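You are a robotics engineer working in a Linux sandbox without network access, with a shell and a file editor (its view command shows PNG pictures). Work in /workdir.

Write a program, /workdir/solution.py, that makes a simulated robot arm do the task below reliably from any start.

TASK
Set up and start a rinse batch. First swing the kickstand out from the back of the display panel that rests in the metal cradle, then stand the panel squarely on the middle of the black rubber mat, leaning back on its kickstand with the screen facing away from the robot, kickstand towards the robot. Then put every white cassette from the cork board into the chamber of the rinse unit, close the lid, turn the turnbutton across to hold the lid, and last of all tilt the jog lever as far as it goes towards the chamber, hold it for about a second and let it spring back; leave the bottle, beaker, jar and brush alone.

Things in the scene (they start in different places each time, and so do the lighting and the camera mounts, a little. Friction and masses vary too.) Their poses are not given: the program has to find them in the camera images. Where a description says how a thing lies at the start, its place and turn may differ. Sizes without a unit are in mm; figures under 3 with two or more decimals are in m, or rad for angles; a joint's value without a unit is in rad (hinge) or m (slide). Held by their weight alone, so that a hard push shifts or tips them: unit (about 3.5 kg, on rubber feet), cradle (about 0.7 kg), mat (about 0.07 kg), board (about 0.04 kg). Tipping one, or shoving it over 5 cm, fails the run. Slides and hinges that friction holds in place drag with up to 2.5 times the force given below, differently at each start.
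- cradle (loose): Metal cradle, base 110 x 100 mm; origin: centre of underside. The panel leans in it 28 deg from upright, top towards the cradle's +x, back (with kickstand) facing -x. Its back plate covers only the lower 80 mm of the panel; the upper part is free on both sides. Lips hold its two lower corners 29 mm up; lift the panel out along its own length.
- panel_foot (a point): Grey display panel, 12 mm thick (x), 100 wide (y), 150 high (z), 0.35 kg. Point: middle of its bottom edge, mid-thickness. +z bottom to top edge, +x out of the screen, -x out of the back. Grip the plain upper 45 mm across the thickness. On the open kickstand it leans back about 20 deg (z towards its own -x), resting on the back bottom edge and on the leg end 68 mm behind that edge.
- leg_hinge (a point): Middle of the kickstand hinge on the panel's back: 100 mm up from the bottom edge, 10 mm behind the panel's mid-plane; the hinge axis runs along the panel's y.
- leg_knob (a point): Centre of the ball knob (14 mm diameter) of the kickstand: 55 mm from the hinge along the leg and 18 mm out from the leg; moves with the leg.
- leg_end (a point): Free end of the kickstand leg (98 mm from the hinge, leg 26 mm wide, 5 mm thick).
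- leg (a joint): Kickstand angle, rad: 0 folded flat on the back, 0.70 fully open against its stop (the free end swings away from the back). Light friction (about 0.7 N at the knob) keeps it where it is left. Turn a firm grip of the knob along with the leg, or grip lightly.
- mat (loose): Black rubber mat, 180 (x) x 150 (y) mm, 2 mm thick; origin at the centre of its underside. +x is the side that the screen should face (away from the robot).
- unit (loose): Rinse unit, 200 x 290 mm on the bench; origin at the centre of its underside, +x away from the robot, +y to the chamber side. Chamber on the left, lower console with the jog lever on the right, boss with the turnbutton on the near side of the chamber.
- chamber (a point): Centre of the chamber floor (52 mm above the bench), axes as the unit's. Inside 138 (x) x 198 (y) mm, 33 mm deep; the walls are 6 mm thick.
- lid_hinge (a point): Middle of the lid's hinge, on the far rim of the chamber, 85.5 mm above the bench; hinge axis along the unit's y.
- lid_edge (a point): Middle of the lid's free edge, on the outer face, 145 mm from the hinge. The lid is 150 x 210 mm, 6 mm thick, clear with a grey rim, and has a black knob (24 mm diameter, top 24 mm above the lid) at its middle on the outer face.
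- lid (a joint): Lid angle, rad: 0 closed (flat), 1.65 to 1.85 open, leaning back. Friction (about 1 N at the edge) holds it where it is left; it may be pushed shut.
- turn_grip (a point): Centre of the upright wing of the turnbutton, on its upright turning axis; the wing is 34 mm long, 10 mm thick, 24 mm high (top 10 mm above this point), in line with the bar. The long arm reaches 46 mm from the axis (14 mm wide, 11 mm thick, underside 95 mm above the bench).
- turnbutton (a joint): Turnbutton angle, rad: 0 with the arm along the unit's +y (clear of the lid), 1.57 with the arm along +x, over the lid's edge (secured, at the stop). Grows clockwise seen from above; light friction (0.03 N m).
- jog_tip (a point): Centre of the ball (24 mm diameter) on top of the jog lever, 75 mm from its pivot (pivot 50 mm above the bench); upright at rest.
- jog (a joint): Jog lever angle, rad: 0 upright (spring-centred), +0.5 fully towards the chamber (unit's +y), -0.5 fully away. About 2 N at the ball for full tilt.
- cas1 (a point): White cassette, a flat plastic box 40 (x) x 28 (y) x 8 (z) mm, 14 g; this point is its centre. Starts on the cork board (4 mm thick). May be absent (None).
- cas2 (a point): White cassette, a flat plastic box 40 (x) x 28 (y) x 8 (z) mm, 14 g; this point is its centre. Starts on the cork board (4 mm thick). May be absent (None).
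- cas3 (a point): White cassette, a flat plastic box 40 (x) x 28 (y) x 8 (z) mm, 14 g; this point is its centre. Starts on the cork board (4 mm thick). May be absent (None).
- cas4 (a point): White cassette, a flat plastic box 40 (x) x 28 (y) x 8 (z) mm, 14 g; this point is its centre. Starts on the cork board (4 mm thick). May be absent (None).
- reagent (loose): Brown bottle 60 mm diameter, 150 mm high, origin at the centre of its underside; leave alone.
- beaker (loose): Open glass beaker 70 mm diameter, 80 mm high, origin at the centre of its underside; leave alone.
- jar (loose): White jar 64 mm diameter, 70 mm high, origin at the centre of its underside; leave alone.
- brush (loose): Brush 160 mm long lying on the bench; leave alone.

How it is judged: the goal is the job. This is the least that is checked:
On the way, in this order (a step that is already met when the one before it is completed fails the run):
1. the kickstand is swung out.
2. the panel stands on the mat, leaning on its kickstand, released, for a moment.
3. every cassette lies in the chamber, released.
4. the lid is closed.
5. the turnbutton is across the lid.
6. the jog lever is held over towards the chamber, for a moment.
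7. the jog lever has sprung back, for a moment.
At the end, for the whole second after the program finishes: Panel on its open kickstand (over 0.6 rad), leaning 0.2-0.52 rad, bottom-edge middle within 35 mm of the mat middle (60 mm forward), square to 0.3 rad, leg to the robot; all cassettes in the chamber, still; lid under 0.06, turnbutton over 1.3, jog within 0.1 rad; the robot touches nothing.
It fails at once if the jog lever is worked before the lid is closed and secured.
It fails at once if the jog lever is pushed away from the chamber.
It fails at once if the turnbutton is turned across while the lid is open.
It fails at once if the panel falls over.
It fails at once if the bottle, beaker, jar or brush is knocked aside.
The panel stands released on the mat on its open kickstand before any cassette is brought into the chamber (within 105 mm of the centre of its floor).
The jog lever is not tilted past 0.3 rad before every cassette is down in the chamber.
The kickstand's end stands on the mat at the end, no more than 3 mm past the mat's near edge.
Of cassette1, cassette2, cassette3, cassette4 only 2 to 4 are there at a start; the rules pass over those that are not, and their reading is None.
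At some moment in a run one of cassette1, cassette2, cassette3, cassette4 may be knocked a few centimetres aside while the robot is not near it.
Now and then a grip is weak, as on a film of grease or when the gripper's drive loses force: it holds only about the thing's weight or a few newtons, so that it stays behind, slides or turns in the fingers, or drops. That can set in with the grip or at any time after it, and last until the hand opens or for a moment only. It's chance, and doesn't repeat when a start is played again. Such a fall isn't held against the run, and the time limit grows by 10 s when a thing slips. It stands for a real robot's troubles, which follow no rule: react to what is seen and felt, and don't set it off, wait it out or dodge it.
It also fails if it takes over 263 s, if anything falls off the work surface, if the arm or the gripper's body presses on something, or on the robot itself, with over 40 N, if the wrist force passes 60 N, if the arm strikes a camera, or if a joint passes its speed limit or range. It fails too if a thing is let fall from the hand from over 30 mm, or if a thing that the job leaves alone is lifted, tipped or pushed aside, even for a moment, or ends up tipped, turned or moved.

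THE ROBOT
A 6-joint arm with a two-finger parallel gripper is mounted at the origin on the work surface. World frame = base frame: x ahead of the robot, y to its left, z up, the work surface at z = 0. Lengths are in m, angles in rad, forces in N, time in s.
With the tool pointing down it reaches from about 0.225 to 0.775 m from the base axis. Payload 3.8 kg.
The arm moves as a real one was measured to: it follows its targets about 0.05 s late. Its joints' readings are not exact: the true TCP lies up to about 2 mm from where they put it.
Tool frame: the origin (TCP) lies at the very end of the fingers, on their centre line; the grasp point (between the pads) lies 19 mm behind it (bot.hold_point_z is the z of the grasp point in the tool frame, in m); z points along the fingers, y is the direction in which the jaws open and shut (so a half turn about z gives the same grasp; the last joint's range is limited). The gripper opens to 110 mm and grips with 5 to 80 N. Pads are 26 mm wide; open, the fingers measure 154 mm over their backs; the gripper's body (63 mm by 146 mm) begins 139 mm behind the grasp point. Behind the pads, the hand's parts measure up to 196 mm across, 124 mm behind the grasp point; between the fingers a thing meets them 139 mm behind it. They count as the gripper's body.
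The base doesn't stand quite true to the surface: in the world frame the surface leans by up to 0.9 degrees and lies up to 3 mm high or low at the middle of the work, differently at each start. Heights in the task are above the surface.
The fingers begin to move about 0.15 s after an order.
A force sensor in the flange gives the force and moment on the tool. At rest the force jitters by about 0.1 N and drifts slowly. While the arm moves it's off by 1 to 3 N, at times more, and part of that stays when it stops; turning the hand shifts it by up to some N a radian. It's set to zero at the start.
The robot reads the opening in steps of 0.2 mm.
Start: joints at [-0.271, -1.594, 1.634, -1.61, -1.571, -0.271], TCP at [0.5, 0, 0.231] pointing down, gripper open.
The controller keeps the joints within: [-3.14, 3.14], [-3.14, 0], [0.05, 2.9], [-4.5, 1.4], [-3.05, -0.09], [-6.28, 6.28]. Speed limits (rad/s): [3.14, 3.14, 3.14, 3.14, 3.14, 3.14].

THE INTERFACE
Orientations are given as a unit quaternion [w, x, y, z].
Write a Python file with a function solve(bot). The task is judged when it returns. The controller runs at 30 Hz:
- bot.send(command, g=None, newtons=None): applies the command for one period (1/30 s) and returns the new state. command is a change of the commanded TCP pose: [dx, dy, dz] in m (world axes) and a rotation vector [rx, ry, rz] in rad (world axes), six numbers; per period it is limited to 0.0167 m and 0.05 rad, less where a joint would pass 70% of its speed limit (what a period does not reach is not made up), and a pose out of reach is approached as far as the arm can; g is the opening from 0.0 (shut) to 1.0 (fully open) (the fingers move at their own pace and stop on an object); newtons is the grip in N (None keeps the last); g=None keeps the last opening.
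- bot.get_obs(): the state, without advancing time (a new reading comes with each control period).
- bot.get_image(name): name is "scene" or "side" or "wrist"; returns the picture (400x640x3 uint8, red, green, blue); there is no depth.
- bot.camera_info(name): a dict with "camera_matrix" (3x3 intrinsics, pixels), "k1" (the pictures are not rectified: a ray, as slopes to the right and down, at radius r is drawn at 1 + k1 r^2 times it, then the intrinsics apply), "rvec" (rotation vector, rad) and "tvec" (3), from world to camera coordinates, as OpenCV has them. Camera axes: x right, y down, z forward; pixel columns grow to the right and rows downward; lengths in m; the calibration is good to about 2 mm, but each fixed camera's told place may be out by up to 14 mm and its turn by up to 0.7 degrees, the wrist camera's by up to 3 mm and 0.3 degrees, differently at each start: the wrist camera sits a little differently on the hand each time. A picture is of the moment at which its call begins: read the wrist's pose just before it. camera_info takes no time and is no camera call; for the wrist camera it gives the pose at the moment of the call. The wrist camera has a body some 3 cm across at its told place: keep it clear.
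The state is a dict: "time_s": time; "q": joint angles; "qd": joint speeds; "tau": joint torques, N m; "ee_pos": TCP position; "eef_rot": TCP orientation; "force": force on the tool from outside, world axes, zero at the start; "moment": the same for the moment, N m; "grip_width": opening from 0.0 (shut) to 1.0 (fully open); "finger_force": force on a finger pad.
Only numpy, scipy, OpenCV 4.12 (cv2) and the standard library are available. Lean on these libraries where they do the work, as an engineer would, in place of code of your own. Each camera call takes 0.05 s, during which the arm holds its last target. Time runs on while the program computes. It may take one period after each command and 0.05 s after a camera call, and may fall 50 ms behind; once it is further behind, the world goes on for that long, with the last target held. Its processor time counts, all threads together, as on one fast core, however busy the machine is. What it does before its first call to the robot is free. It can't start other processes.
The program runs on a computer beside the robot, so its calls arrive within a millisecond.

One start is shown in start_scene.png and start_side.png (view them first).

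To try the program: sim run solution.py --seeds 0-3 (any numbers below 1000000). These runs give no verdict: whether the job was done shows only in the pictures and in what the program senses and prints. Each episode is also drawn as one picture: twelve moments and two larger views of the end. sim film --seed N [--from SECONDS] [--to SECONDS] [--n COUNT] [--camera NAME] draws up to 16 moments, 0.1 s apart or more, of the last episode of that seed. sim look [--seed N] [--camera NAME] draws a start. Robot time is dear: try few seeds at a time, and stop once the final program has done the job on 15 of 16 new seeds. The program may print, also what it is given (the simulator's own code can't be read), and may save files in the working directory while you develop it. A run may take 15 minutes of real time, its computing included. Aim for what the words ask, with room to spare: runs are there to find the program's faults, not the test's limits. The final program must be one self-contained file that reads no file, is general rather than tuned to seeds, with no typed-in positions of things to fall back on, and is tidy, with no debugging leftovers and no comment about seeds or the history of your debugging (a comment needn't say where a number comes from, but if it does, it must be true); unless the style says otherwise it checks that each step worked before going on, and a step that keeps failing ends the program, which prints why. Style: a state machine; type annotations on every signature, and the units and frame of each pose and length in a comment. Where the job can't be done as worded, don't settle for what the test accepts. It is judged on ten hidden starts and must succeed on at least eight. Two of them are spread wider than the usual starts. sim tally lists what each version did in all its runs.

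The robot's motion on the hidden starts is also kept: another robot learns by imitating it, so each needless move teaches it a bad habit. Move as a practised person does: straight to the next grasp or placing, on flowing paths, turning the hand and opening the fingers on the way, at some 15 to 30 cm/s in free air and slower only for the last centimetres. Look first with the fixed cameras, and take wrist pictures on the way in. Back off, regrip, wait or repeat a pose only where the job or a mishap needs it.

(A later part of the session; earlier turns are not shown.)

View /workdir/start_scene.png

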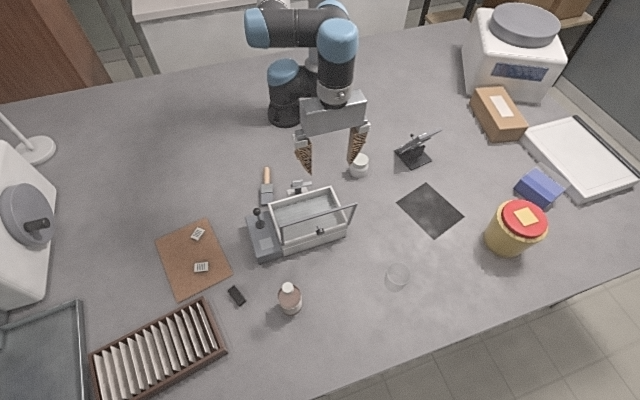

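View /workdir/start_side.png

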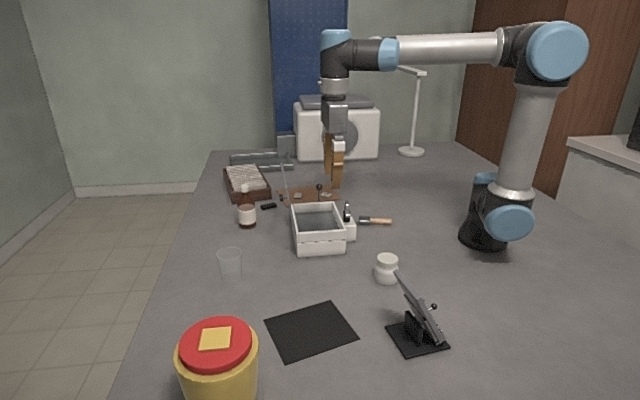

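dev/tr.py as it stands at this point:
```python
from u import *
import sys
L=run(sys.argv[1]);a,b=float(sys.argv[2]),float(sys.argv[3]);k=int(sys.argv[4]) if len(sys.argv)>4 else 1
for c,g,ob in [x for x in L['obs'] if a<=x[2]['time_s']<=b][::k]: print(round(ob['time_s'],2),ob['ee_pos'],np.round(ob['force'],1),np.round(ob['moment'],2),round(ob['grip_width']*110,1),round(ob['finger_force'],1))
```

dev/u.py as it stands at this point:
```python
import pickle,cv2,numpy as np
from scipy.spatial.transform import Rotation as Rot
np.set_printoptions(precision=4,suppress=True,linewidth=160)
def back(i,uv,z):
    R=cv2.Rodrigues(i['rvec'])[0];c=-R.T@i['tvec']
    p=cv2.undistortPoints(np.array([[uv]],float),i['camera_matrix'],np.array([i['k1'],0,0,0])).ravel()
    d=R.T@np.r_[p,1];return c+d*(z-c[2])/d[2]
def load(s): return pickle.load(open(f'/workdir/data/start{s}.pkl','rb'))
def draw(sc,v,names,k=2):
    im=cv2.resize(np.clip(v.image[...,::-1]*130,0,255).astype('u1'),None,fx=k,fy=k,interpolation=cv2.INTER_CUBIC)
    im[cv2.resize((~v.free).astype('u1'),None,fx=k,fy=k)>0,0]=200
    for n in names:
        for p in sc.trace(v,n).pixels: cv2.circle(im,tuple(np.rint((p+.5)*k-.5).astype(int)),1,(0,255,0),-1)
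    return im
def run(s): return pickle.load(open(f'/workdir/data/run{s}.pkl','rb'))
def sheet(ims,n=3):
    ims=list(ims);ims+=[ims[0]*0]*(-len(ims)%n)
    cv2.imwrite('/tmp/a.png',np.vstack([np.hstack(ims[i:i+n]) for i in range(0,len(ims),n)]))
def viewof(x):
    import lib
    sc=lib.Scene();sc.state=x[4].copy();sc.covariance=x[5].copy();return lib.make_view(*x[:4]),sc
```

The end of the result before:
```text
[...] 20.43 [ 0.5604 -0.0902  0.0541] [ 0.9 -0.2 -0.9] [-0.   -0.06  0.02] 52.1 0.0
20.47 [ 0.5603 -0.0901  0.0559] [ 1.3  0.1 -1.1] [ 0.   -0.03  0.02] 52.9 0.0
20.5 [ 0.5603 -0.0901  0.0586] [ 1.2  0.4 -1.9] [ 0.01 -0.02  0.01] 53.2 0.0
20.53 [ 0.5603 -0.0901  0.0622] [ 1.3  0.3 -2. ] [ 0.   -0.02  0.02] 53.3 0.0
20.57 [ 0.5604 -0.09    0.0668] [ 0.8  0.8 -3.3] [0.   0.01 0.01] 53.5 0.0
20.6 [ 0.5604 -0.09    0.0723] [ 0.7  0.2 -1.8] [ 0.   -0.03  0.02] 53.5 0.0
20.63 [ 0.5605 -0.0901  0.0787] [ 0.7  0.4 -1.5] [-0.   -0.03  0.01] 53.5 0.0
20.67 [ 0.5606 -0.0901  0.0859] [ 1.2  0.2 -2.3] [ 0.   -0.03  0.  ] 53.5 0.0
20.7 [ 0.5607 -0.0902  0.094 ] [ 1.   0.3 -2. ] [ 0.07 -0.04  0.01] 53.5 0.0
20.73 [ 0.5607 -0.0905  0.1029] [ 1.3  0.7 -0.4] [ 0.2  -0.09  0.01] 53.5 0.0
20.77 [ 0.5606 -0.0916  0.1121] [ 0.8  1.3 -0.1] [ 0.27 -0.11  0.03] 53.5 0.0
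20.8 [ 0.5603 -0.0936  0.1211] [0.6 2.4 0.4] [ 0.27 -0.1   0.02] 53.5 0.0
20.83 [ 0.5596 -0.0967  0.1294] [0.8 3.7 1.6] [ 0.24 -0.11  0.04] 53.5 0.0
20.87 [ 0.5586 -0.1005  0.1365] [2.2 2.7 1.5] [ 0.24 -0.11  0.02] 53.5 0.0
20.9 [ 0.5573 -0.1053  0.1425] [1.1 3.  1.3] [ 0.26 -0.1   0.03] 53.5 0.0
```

```bash
cd /workdir/dev && python3 tr.py 14 17.8 18.7; echo; python3 tr.py 3 23.0 23.9; python3 - <<'E'
from u import *
for s in (12,18):
    L=run(s);O=[x[2] for x in L['obs']]
    ff=np.array([o['finger_force'] for o in O])
    for i in range(1,len(O)):
        if ff[i-1]>6 and ff[i]<=6: print(s,round(O[i]['time_s'],2),O[i]['ee_pos'],round(O[i-1]['grip_width']*110,1),round(ff[i-1],1))
E
```

```text
17.8 [0.5718 0.0447 0.1458] [-1.1  2.3  1.1] [ 0.31 -0.02 -0.01] 34.8 20.0
17.83 [0.5728 0.0507 0.1407] [-0.4  1.2  1.6] [ 0.29 -0.01  0.01] 34.8 20.0
17.87 [0.5737 0.0556 0.1347] [-1.1  1.2  1.7] [ 0.27  0.   -0.  ] 34.8 20.0
17.9 [0.5745 0.0596 0.1277] [-1.5  2.1  1.5] [ 0.27 -0.01 -0.01] 34.8 20.0
17.93 [0.5751 0.0626 0.1196] [0.3 1.9 1.7] [ 0.3  -0.01  0.01] 34.8 20.0
17.97 [0.5755 0.0646 0.1108] [ 1.   2.1 -0.3] [ 0.29 -0.01  0.01] 34.8 20.0
18.0 [0.5755 0.0657 0.1021] [ 0.7  0.9 -0.9] [0.22 0.03 0.01] 34.8 20.0
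18.03 [0.5754 0.066  0.094 ] [ 0.7  0.3 -2.8] [0.11 0.05 0.01] 34.8 20.0
18.07 [0.5753 0.0659 0.0869] [ 0.9  0.  -1.3] [0.03 0.03 0.01] 34.8 20.0
18.1 [0.5753 0.0658 0.0807] [ 1.5 -0.1 -2.1] [0.01 0.05 0.02] 34.8 20.0
18.13 [0.5754 0.0657 0.0756] [-0.2  0.6 -1.1] [ 0.01  0.03 -0.01] 34.8 20.0
18.17 [0.5754 0.0656 0.0713] [-0.1  0.1 -1.6] [ 0.01  0.02 -0.01] 34.8 20.0
18.2 [0.5754 0.0655 0.0679] [-0.1  0.4 -1. ] [0.   0.03 0.  ] 34.8 20.0
18.23 [0.5755 0.0655 0.0654] [ 0.1  0.3 -0.5] [ 0.    0.03 -0.  ] 34.8 20.0
18.27 [0.5756 0.0655 0.0633] [-0.3 -0.1  0. ] [-0.    0.01 -0.  ] 34.8 20.0
18.3 [0.5757 0.0655 0.0613] [-0.9 -0.2 -0.3] [ 0.02  0.01 -0.01] 34.8 20.0
18.33 [0.5758 0.0655 0.0592] [-0.4  0.2 -0.6] [ 0.01  0.02 -0.  ] 34.8 20.0
18.37 [0.5758 0.0655 0.0573] [-0.2 -0.  -0.7] [0.   0.01 0.01] 34.8 20.0
18.4 [0.5758 0.0655 0.0556] [-0.4  0.5  1.4] [0.   0.3  0.01] 34.8 20.0
18.43 [0.576  0.0654 0.0546] [-4.8  0.2 16.9] [ 0.14  1.6  -0.  ] 35.3 20.0
18.47 [0.5763 0.0654 0.0544] [-4.2  0.1 18.5] [ 0.19  1.65 -0.  ] 35.6 20.0
18.5 [0.5763 0.0654 0.0549] [-1.7  0.7  9.3] [0.1  0.75 0.  ] 35.5 20.0
18.58 [0.5763 0.0654 0.0552] [-0.2  0.2  6. ] [0.09 0.32 0.  ] 35.1 20.0
18.62 [0.5763 0.0654 0.0552] [-0.6  0.5  5.9] [0.09 0.32 0.01] 35.1 20.0
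18.65 [0.5763 0.0654 0.0552] [ 0.9 -0.2  0.9] [ 0.02 -0.05  0.  ] 40.0 0.2
18.68 [0.576  0.0654 0.055 ] [ 0.5 -0.1 -0.9] [0.02 0.05 0.01] 46.7 0.0

23.01 [ 0.5081 -0.0427  0.1125] [ 1.   0.3 -0.9] [ 0.26 -0.    0.01] 24.7 20.0
23.04 [ 0.5081 -0.0417  0.1037] [ 1.   0.9 -1.3] [0.2  0.03 0.  ] 24.7 20.0
23.07 [ 0.508  -0.0413  0.0957] [-0.2  1.1 -2.3] [0.09 0.04 0.  ] 24.7 20.0
23.11 [ 0.508  -0.0413  0.0886] [-1.3  0.1 -2. ] [0.02 0.05 0.01] 24.7 20.0
23.14 [ 0.5079 -0.0414  0.0825] [ 0.  -0.5 -1.8] [0.   0.04 0.  ] 24.7 20.0
23.18 [ 0.5079 -0.0414  0.0772] [-0.2 -0.7 -1.7] [-0.    0.03  0.  ] 24.7 20.0
23.21 [ 0.508  -0.0415  0.0729] [ 0.5 -0.3 -1.2] [-0.    0.03  0.  ] 24.7 20.0
23.24 [ 0.508  -0.0415  0.0695] [ 0.1  0.4 -1.7] [ 0.01  0.03 -0.01] 24.7 20.0
23.27 [ 0.508  -0.0415  0.0669] [ 0.5 -0.3 -1.3] [0.01 0.03 0.  ] 24.7 20.0
23.31 [ 0.5081 -0.0416  0.0649] [ 0.8 -0.6 -0.5] [-0.01  0.01  0.  ] 24.7 20.0
23.34 [ 0.5083 -0.0416  0.0629] [ 0.6 -1.3 -0.1] [-0.01  0.02  0.01] 24.7 20.0
23.38 [ 0.5084 -0.0416  0.0609] [ 0.5 -1.1 -0.5] [-0.01  0.01  0.01] 24.7 20.0
23.41 [ 0.5083 -0.0417  0.0589] [-0.2 -0.5 -1.6] [0.   0.02 0.  ] 24.7 20.0
23.44 [ 0.5083 -0.0416  0.0572] [ 0.2 -0.  -1.4] [ 0.01  0.03 -0.  ] 24.7 20.0
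23.48 [ 0.5083 -0.0417  0.056 ] [ 0.3  0.3 -1. ] [ 0.    0.02 -0.  ] 24.7 20.0
23.51 [ 0.5084 -0.0417  0.055 ] [-0.4 -0.2 -1.1] [ 0.01  0.03 -0.  ] 24.7 20.0
23.54 [ 0.5085 -0.0417  0.0543] [-3.5  0.8 12.4] [0.34 1.1  0.  ] 24.9 20.0
23.57 [ 0.5088 -0.0418  0.0542] [-4.   1.  15.7] [0.43 1.3  0.  ] 24.9 20.0
23.61 [ 0.5088 -0.0418  0.0545] [-0.6 -0.2  3.8] [ 0.11  0.28 -0.  ] 24.9 20.0
23.69 [ 0.5087 -0.0418  0.0545] [ 0.3 -0.4  1.7] [-0.03 -0.13 -0.  ] 24.9 20.0
23.73 [ 0.5087 -0.0418  0.0546] [ 0.4 -0.2  1.9] [-0.01 -0.13  0.  ] 24.9 20.0
23.76 [ 0.5087 -0.0418  0.0545] [ 0.1  0.1 -0.7] [0.01 0.02 0.  ] 29.6 0.0
23.79 [ 0.5085 -0.0418  0.0545] [-0.4 -0.1 -1.7] [ 0.01  0.04 -0.  ] 35.1 0.0
23.82 [ 0.5083 -0.0417  0.0549] [-0.1  0.  -0.6] [0.01 0.04 0.  ] 38.0 0.0
23.86 [ 0.5083 -0.0417  0.0559] [-0.1  0.3 -2.1] [0.   0.03 0.01] 39.4 0.0
23.89 [ 0.5081 -0.0416  0.0576] [ 0.4  0.6 -2.2] [0.   0.03 0.  ] 40.0 0.0
12 4.3 [0.5102 0.3236 0.1092] 10.4 8.0
12 10.42 [0.3347 0.2816 0.0962] 97.2 60.0
12 18.42 [ 0.6164 -0.0208  0.0554] 25.6 20.0
12 22.03 [ 0.4697 -0.4013  0.0106] 25.5 10.8
12 31.28 [ 0.6102 -0.1005  0.0558] 24.7 20.0
12 39.18 [ 0.5044 -0.0517  0.1116] 8.7 12.1
18 4.38 [0.4207 0.3479 0.1105] 10.4 8.0
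18 10.67 [0.4633 0.2157 0.1076] 11.6 8.8
18 15.28 [ 0.4938 -0.2808  0.0079] 25.5 10.8
18 24.1 [0.5554 0.0574 0.0559] 36.6 20.0
18 29.42 [ 0.5844 -0.0583  0.1593] 37.8 8.0
18 30.4 [ 0.5949 -0.0273  0.057 ] 35.9 20.0
18 36.57 [ 0.5471 -0.0222  0.0557] 36.6 20.0
18 44.53 [0.4889 0.0244 0.1114] 8.7 12.2
```

```bash
cd /workdir && cat > dev/strip.py <<'E'
import subprocess,sys,cv2,numpy as np
cam,a,b,x0,x1,y0,y1=sys.argv[1],sys.argv[2],sys.argv[3],*map(int,sys.argv[4:8])
rows=[]
for s in sys.argv[8:]:
    p=subprocess.run(['sim','film','--seed',s,'--from',a,'--to',b,'--n','16','--camera',cam],capture_output=True,text=True).stdout.split('picture:')[-1].strip()
    im=cv2.imread(p)
    r=np.hstack([im[i//4*225+y0:i//4*225+y1,i%4*300+x0:i%4*300+x1] for i in range(16)]).copy()
    r=cv2.resize(r,None,fx=1920/r.shape[1],fy=1920/r.shape[1],interpolation=cv2.INTER_CUBIC)
    cv2.putText(r,s,(2,14),0,0.5,(0,255,255),1); rows.append(r)
cv2.imwrite('pics/strip.png',np.vstack(rows))
E
python3 dev/strip.py wrist 15 27 115 180 85 170 110 111 112 113 114 116 117 && cp pics/strip.png pics/strip1.png; python3 dev/strip.py side 9 12 90 220 90 225 110 111 112 113 114 115 116 117
```

View /workdir/pics/strip1.png

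View /workdir/pics/strip.png

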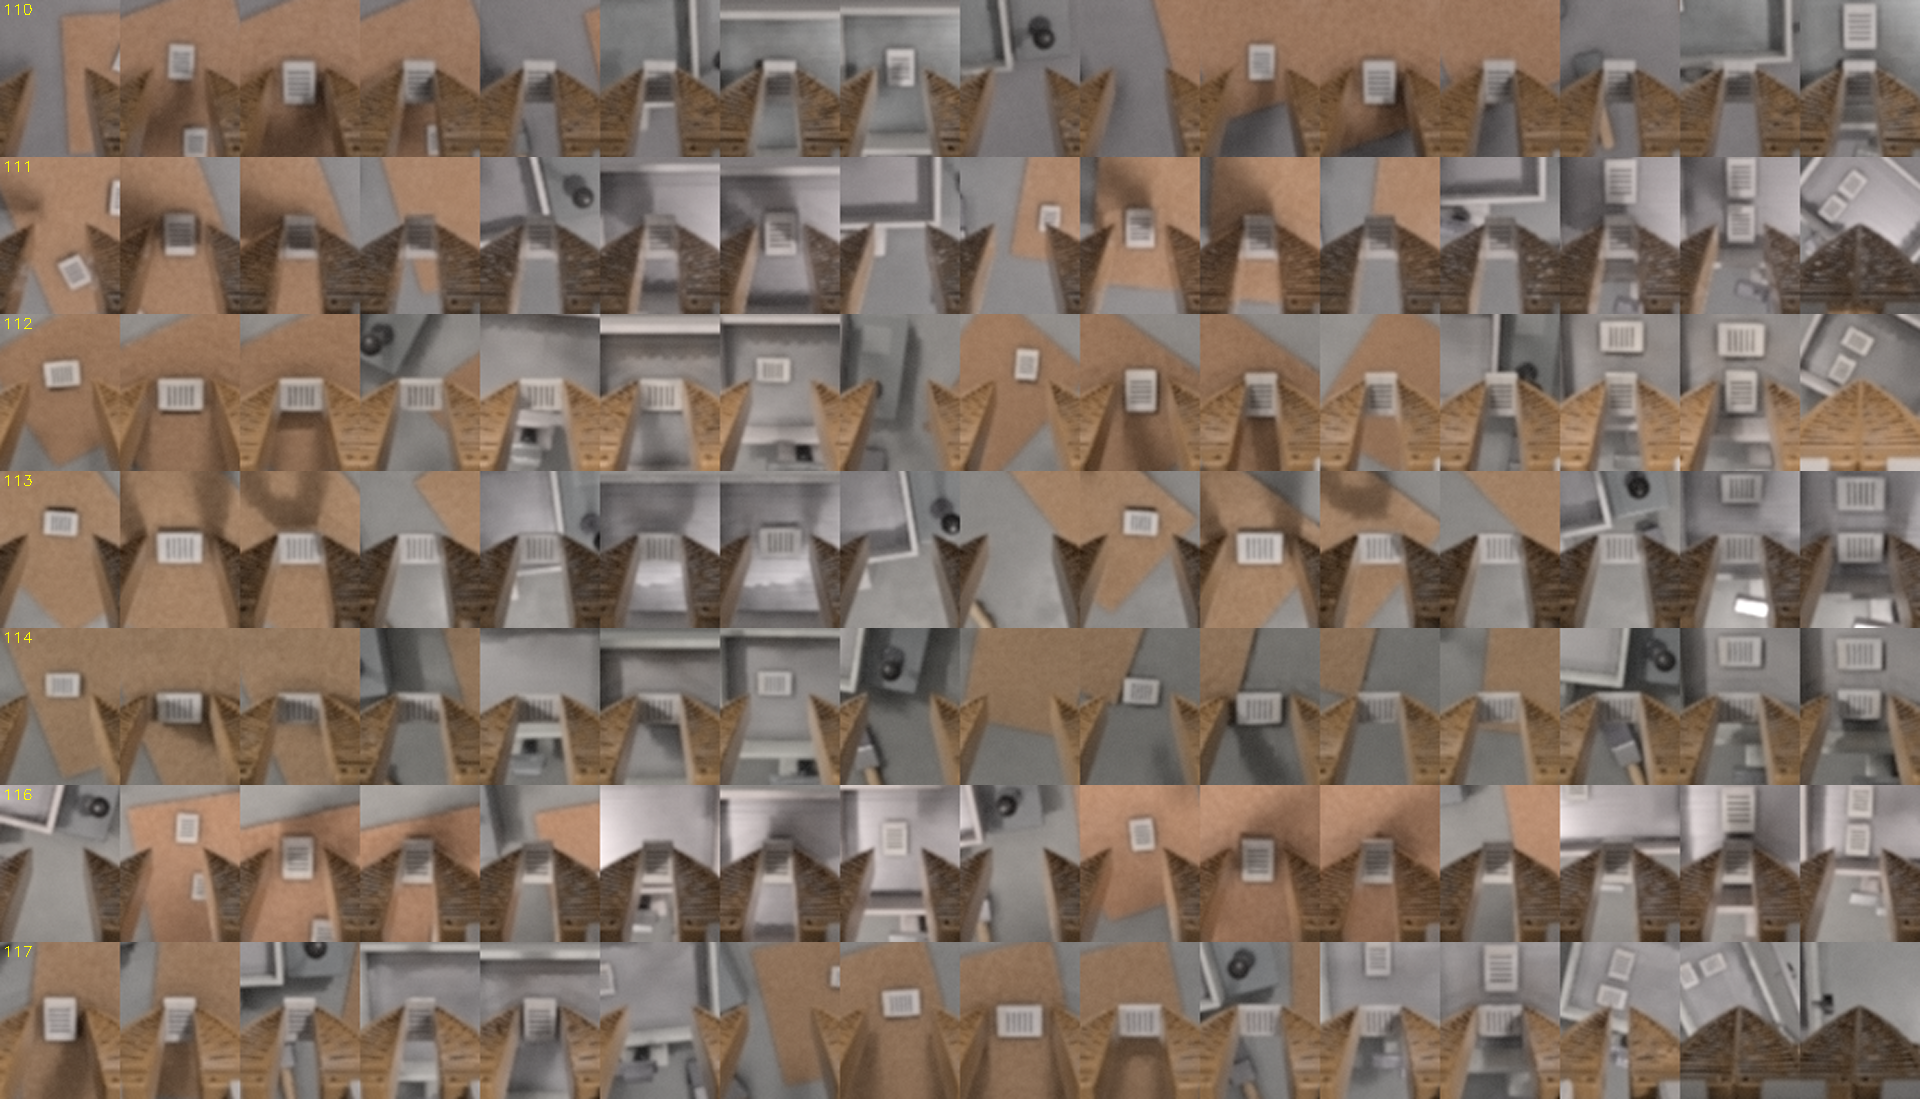

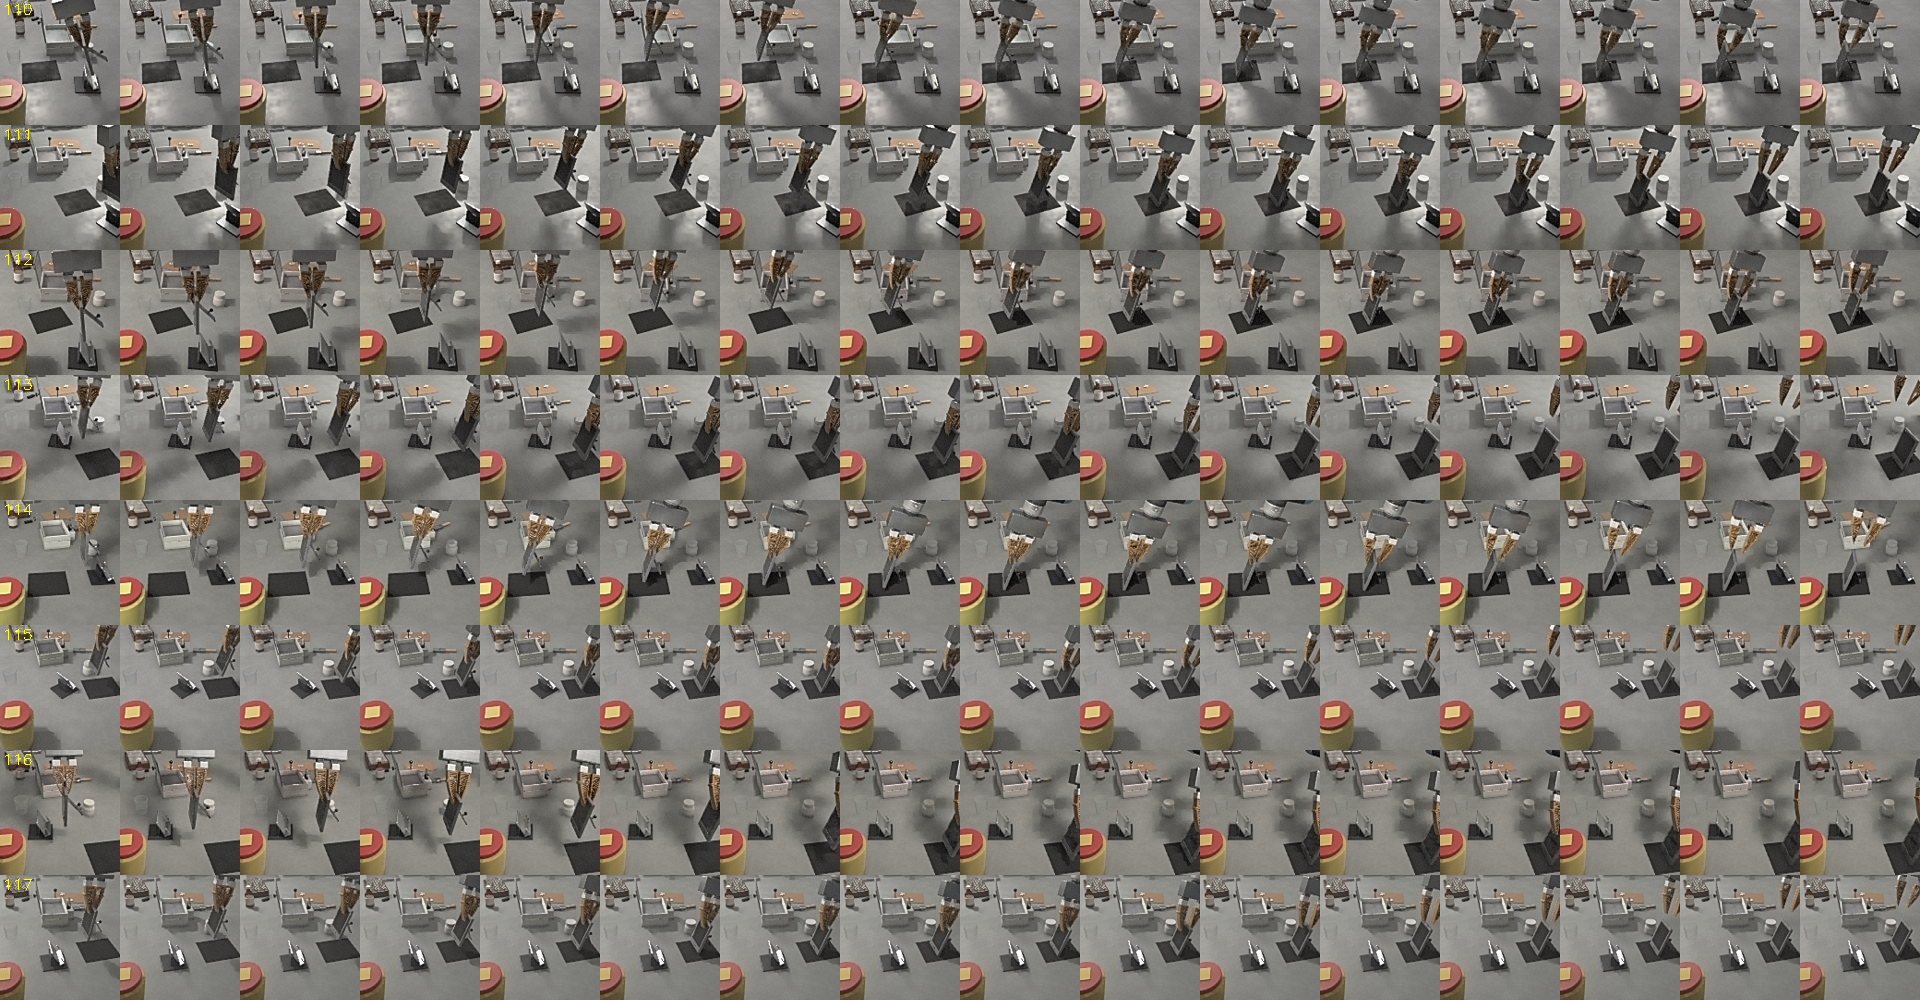

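```bash
cd /workdir/dev && python3 - <<'E'
from u import *
for s in (3,5,10,11,12,13,14,16,18,26,28,32,44):
    L=run(s);O=[x[2] for x in L['obs']]
    z=np.array([o['ee_pos'][2] for o in O]);f=np.array([o['force'][2] for o in O]);ff=np.array([o['finger_force'] for o in O])
    i=max(k for k in range(1,len(O)) if ff[k-1]>50 and ff[k]<=50)
    j=i
    while z[j]<z[i]+0.06: j-=1
    print(s,round(O[i]['time_s'],1),' '.join(f"{(z[k]-z[i])*1000:.0f}:{f[k]:.1f}" for k in range(j-3,i-3)))
E
cd .. ; python3 dev/strip.py wrist 10 12.25 80 220 40 200 110 111 112 113 114 115 116 117
```

View /workdir/pics/strip.png

```text
3 10.0 81:-2.2 74:-4.0 67:-4.5 61:-4.3 55:-5.2 50:-5.9 47:-4.6 44:-3.7 42:-3.0 39:-2.8 36:-3.2 34:-3.0 31:-3.1 29:-2.7 26:-3.2 23:-2.8 21:-2.9 18:-2.7 15:-2.9 13:-3.0 10:-3.2 8:-4.5 6:-3.9 4:-3.9 4:-3.1 3:-2.7 3:-2.2 2:-2.5 2:-2.8 1:-2.8 1:-2.7 0:-2.6 0:2.5 -0:5.3 -0:2.3
5 10.8 83:-3.9 76:-4.2 69:-4.5 62:-5.5 56:-6.1 51:-5.9 46:-6.2 41:-3.4 40:-2.1 38:-3.2 36:-4.3 33:-4.7 30:-4.0 28:-4.8 25:-4.6 22:-4.8 20:-4.0 17:-4.3 14:-3.8 12:-4.5 9:-4.1 6:-5.0 4:-5.3 2:-5.2 1:-5.5 0:-2.0 -0:1.9 -0:1.0
10 11.7 83:-3.0 76:-3.6 69:-4.1 62:-5.5 56:-5.8 50:-2.3 49:-1.6 48:-2.2 45:-3.3 43:-3.7 41:-3.6 39:-3.0 36:-3.3 34:-3.4 31:-3.4 29:-3.8 26:-4.1 23:-4.4 21:-4.9 19:-4.7 19:-4.7 18:-4.2 18:-3.9 17:-3.7 17:-3.5 16:-3.5 16:-3.7 15:-3.6 15:-3.8 14:-4.3 14:-4.0 13:-4.0 13:-3.9 12:-4.0 12:-3.8 11:-3.7 11:-3.8 10:-3.7 10:-2.5 9:-2.5 9:-2.4 8:-2.7 8:-3.0 7:-2.7 7:-3.1 6:-2.8 6:-3.0 5:-3.4 5:-3.4 4:-3.0 4:-3.5 3:-3.5 3:-4.0 2:-4.0 2:-3.5 1:-3.4 1:-3.6 0:-3.8 0:0.1 -0:2.5 -0:3.7 -0:0.9
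11 11.5 87:-0.8 81:-1.4 73:-2.8 66:-3.4 60:-3.9 54:-3.6 49:-4.2 46:-3.3 43:-2.6 41:-2.6 38:-1.6 36:-2.1 33:-1.4 30:-1.4 28:-2.3 25:-1.8 22:-2.6 20:-2.1 17:-2.0 15:-1.6 12:-2.5 9:-1.8 7:-3.2 5:-3.5 3:-2.4 3:-2.5 2:-2.6 2:-2.2 1:-2.1 1:-1.8 0:-2.2 0:2.5 -0:8.7 -0:9.9 -0:4.4
12 10.4 83:-3.3 75:-5.0 68:-6.2 62:-5.7 56:-5.7 51:-6.7 48:-5.4 45:-4.0 42:-4.2 40:-4.6 37:-4.4 35:-4.4 32:-3.8 29:-4.0 27:-4.2 24:-4.1 21:-3.7 19:-4.0 16:-4.5 13:-4.1 11:-3.9 8:-5.4 6:-5.8 5:-5.5 4:-4.7 4:-4.2 3:-3.7 3:-4.1 3:-4.1 2:-4.3 2:-4.9 1:-4.8 1:-4.7 0:-3.8 -0:5.2 -0:9.5 -0:4.4
13 11.4 86:-3.5 79:-4.0 72:-4.5 65:-5.6 58:-6.3 53:-5.3 48:-6.4 44:-6.0 42:-4.5 39:-3.8 37:-3.6 34:-3.9 32:-4.7 29:-4.9 26:-4.5 24:-3.7 21:-4.6 18:-5.6 16:-5.1 13:-4.8 10:-4.0 8:-5.2 5:-5.1 3:-5.6 2:-5.8 1:-5.0 1:-4.7 0:-4.5 -0:-0.2 -0:5.0 -0:6.6 -0:2.5
14 11.2 88:-2.1 81:-3.4 74:-3.4 67:-5.2 60:-5.0 54:-5.0 49:-4.6 46:-4.8 43:-3.5 41:-2.8 38:-2.4 36:-3.2 33:-3.9 30:-3.4 28:-3.6 25:-3.0 22:-3.3 20:-3.1 17:-2.4 15:-2.3 12:-2.9 9:-3.1 7:-3.8 5:-4.3 3:-4.7 3:-3.9 2:-3.5 2:-3.4 1:-3.2 1:-2.8 0:-2.3 0:1.6 -0:6.4 -0:7.7 -0:3.7
16 10.8 81:-1.0 74:-1.5 67:-1.8 60:-2.6 55:-3.4 50:-3.4 46:-2.9 44:-1.8 41:-1.1 39:-1.3 36:-1.1 33:-0.8 31:-0.8 28:-1.0 26:-1.3 23:-2.1 20:-1.8 18:-1.7 15:-1.3 12:-2.1 10:-2.4 7:-2.8 5:-3.5 4:-2.5 3:-2.0 3:-1.4 2:-1.6 2:-2.1 1:-1.8 1:-1.6 0:-1.0 0:2.9 -0:10.0 -0:12.2 -0:6.4
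18 10.6 88:-2.6 81:-2.9 73:-2.7 66:-4.4 60:-4.1 54:-4.4 49:-4.5 46:-4.1 43:-3.0 41:-2.8 38:-3.1 35:-2.3 33:-3.1 30:-2.8 28:-2.7 25:-2.8 22:-2.0 20:-1.9 17:-2.8 14:-3.1 12:-3.0 9:-2.9 7:-3.9 5:-4.7 3:-4.0 3:-3.0 2:-2.9 2:-2.8 1:-3.1 1:-3.1 0:-1.5 -0:4.2 -0:7.3 -0:3.7
26 11.7 87:-2.7 80:-2.7 73:-2.5 66:-4.3 59:-4.6 54:-5.2 49:-5.1 45:-5.2 43:-3.7 40:-3.9 38:-3.7 35:-3.8 33:-3.7 30:-3.5 27:-3.7 25:-2.8 22:-3.5 19:-3.1 17:-3.3 14:-4.0 11:-3.4 9:-4.2 6:-4.5 4:-5.4 3:-4.9 2:-4.8 2:-4.3 1:-4.1 1:-4.4 0:-4.8 0:0.4 -0:7.8 -0:9.9 -0:4.5
28 10.7 87:-1.1 80:-2.1 72:-4.0 65:-4.6 59:-5.0 53:-4.5 48:-5.9 45:-4.3 42:-2.2 40:-2.0 37:-2.9 34:-2.6 32:-2.7 29:-2.0 27:-3.4 24:-2.2 21:-2.9 19:-1.9 16:-2.4 13:-3.0 11:-3.1 8:-2.3 6:-3.5 4:-4.6 2:-4.1 2:-3.7 1:-3.1 1:-3.0 0:-2.2 -0:2.7 -0:5.0 -0:2.4
32 10.9 84:-3.8 77:-3.6 69:-4.8 63:-5.3 57:-5.1 52:-5.4 49:-4.2 46:-3.6 44:-2.8 41:-3.0 39:-3.4 36:-3.1 33:-2.8 31:-3.0 28:-3.1 25:-3.3 23:-3.2 20:-2.4 18:-3.2 15:-4.0 12:-3.8 10:-3.9 8:-4.6 6:-4.1 6:-3.0 5:-2.7 5:-3.1 4:-3.2 4:-2.8 3:-3.3 3:-2.9 3:-3.5 2:-3.8 1:-4.0 1:-4.0 1:-3.7 0:0.1 -0:5.2 -0:7.4 -0:-2.0
44 10.1 85:-1.8 78:-2.7 70:-2.9 63:-3.3 57:-3.9 51:-3.1 46:-5.9 43:-4.3 40:-3.2 38:-3.5 35:-3.2 32:-3.8 30:-3.7 27:-3.0 25:-2.2 22:-2.6 19:-2.8 17:-3.7 14:-3.3 11:-3.4 9:-3.8 6:-3.7 4:-4.5 2:-4.4 0:-4.1 -0:3.7 -0:5.6 -0:4.0
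```

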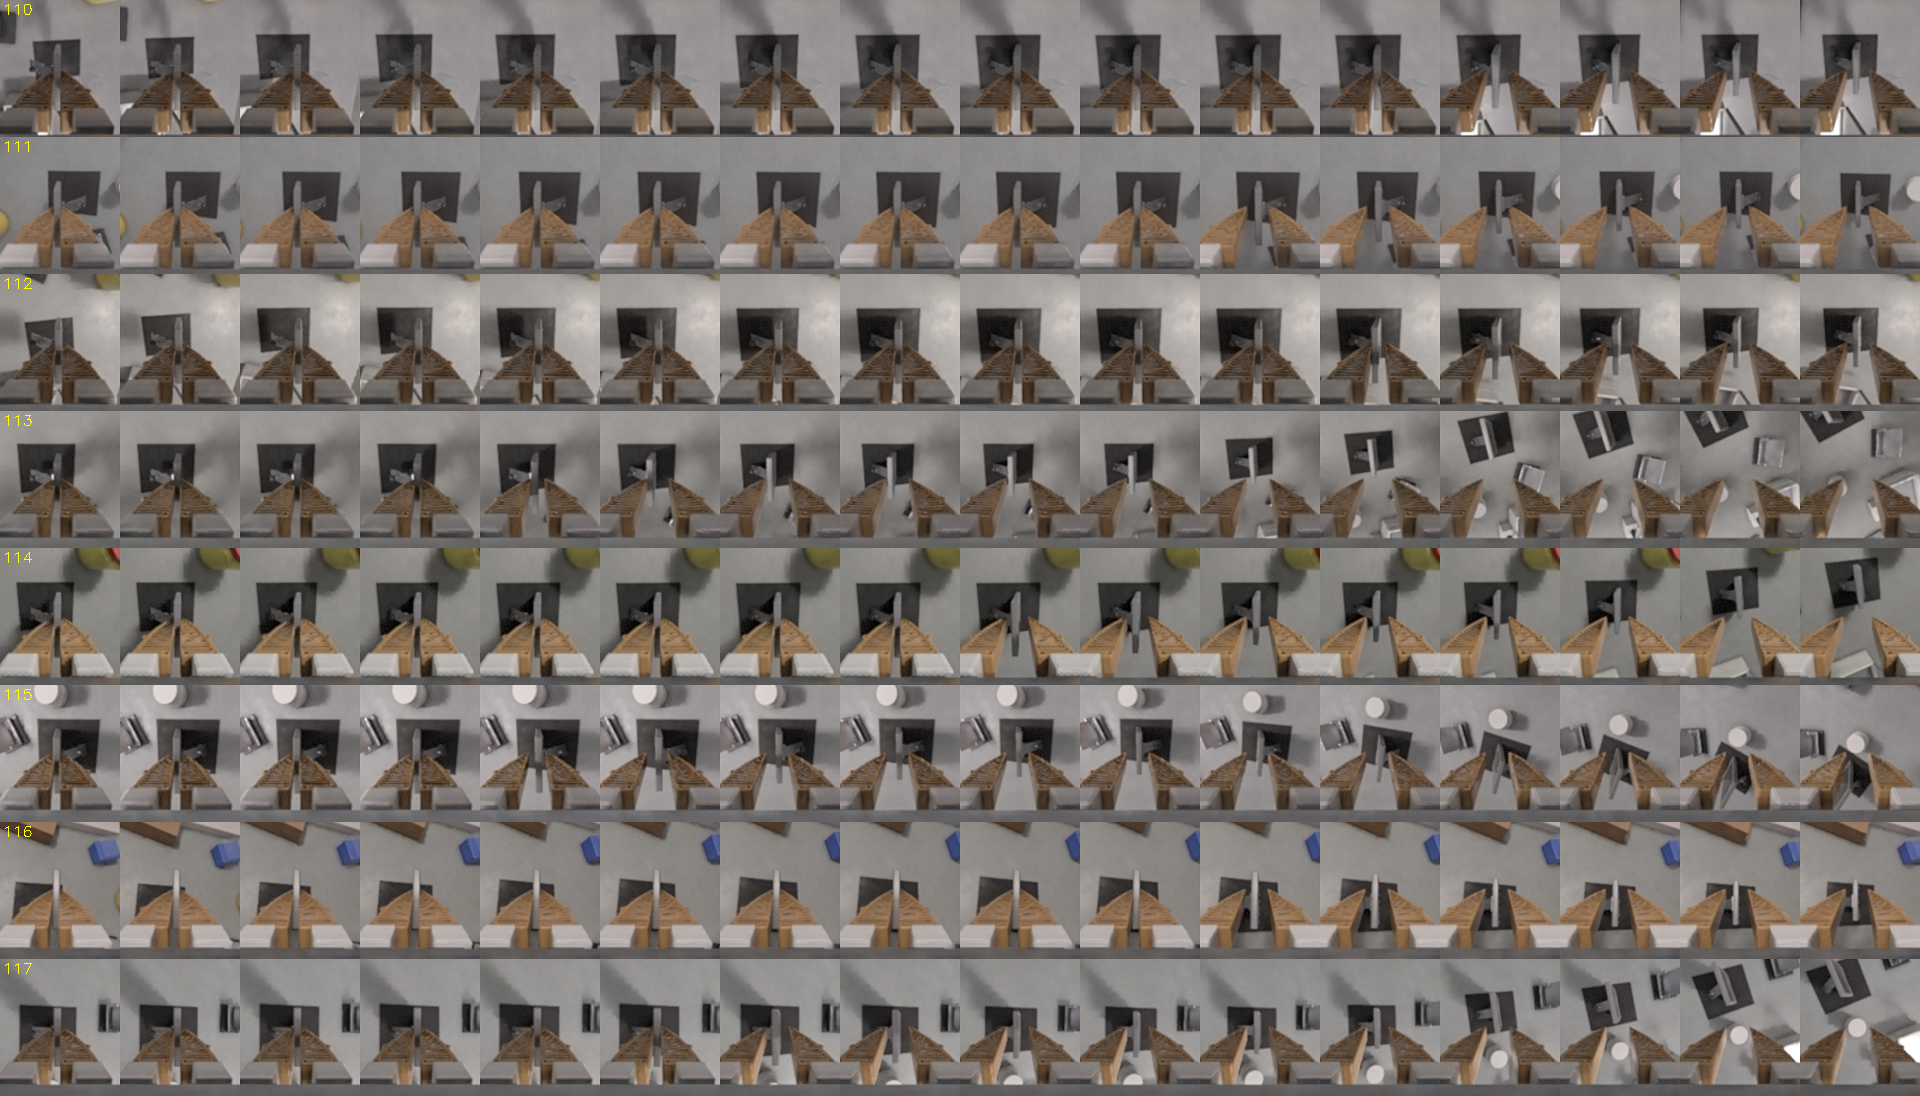

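```bash
cd /workdir && cat > dev/rel.py <<'E'
import subprocess,cv2,numpy as np
T={110:(19.9,27.1),111:(19.4,25.7),112:(19.1,25.9),113:(19.5,26.8),114:(19.1,26.8),116:(19.9,26.4),117:(18.1,24.6),115:(18.4,24.7,31.0,36.9)}
rows=[]
for s,ts in T.items():
  for t in ts:
    p=subprocess.run(['sim','film','--seed',str(s),'--from',str(round(t-.8,1)),'--to',str(round(t+.7,1)),'--n','16','--camera','wrist'],capture_output=True,text=True).stdout.split('picture:')[-1].strip()
    im=cv2.imread(p)
    r=np.hstack([im[i//4*225+70:i//4*225+150,i%4*300+110:i%4*300+185] for i in range(16)]).copy()
    r=cv2.resize(r,None,fx=1.5,fy=1.5,interpolation=cv2.INTER_CUBIC)
    cv2.putText(r,f'{s} {t}',(2,14),0,0.5,(0,255,255),1); rows.append(r)
cv2.imwrite('pics/strip.png',np.vstack(rows[:9]));cv2.imwrite('pics/strip1.png',np.vstack(rows[9:]))
E
python3 dev/rel.py
```

View /workdir/pics/strip.png

View /workdir/pics/strip1.png

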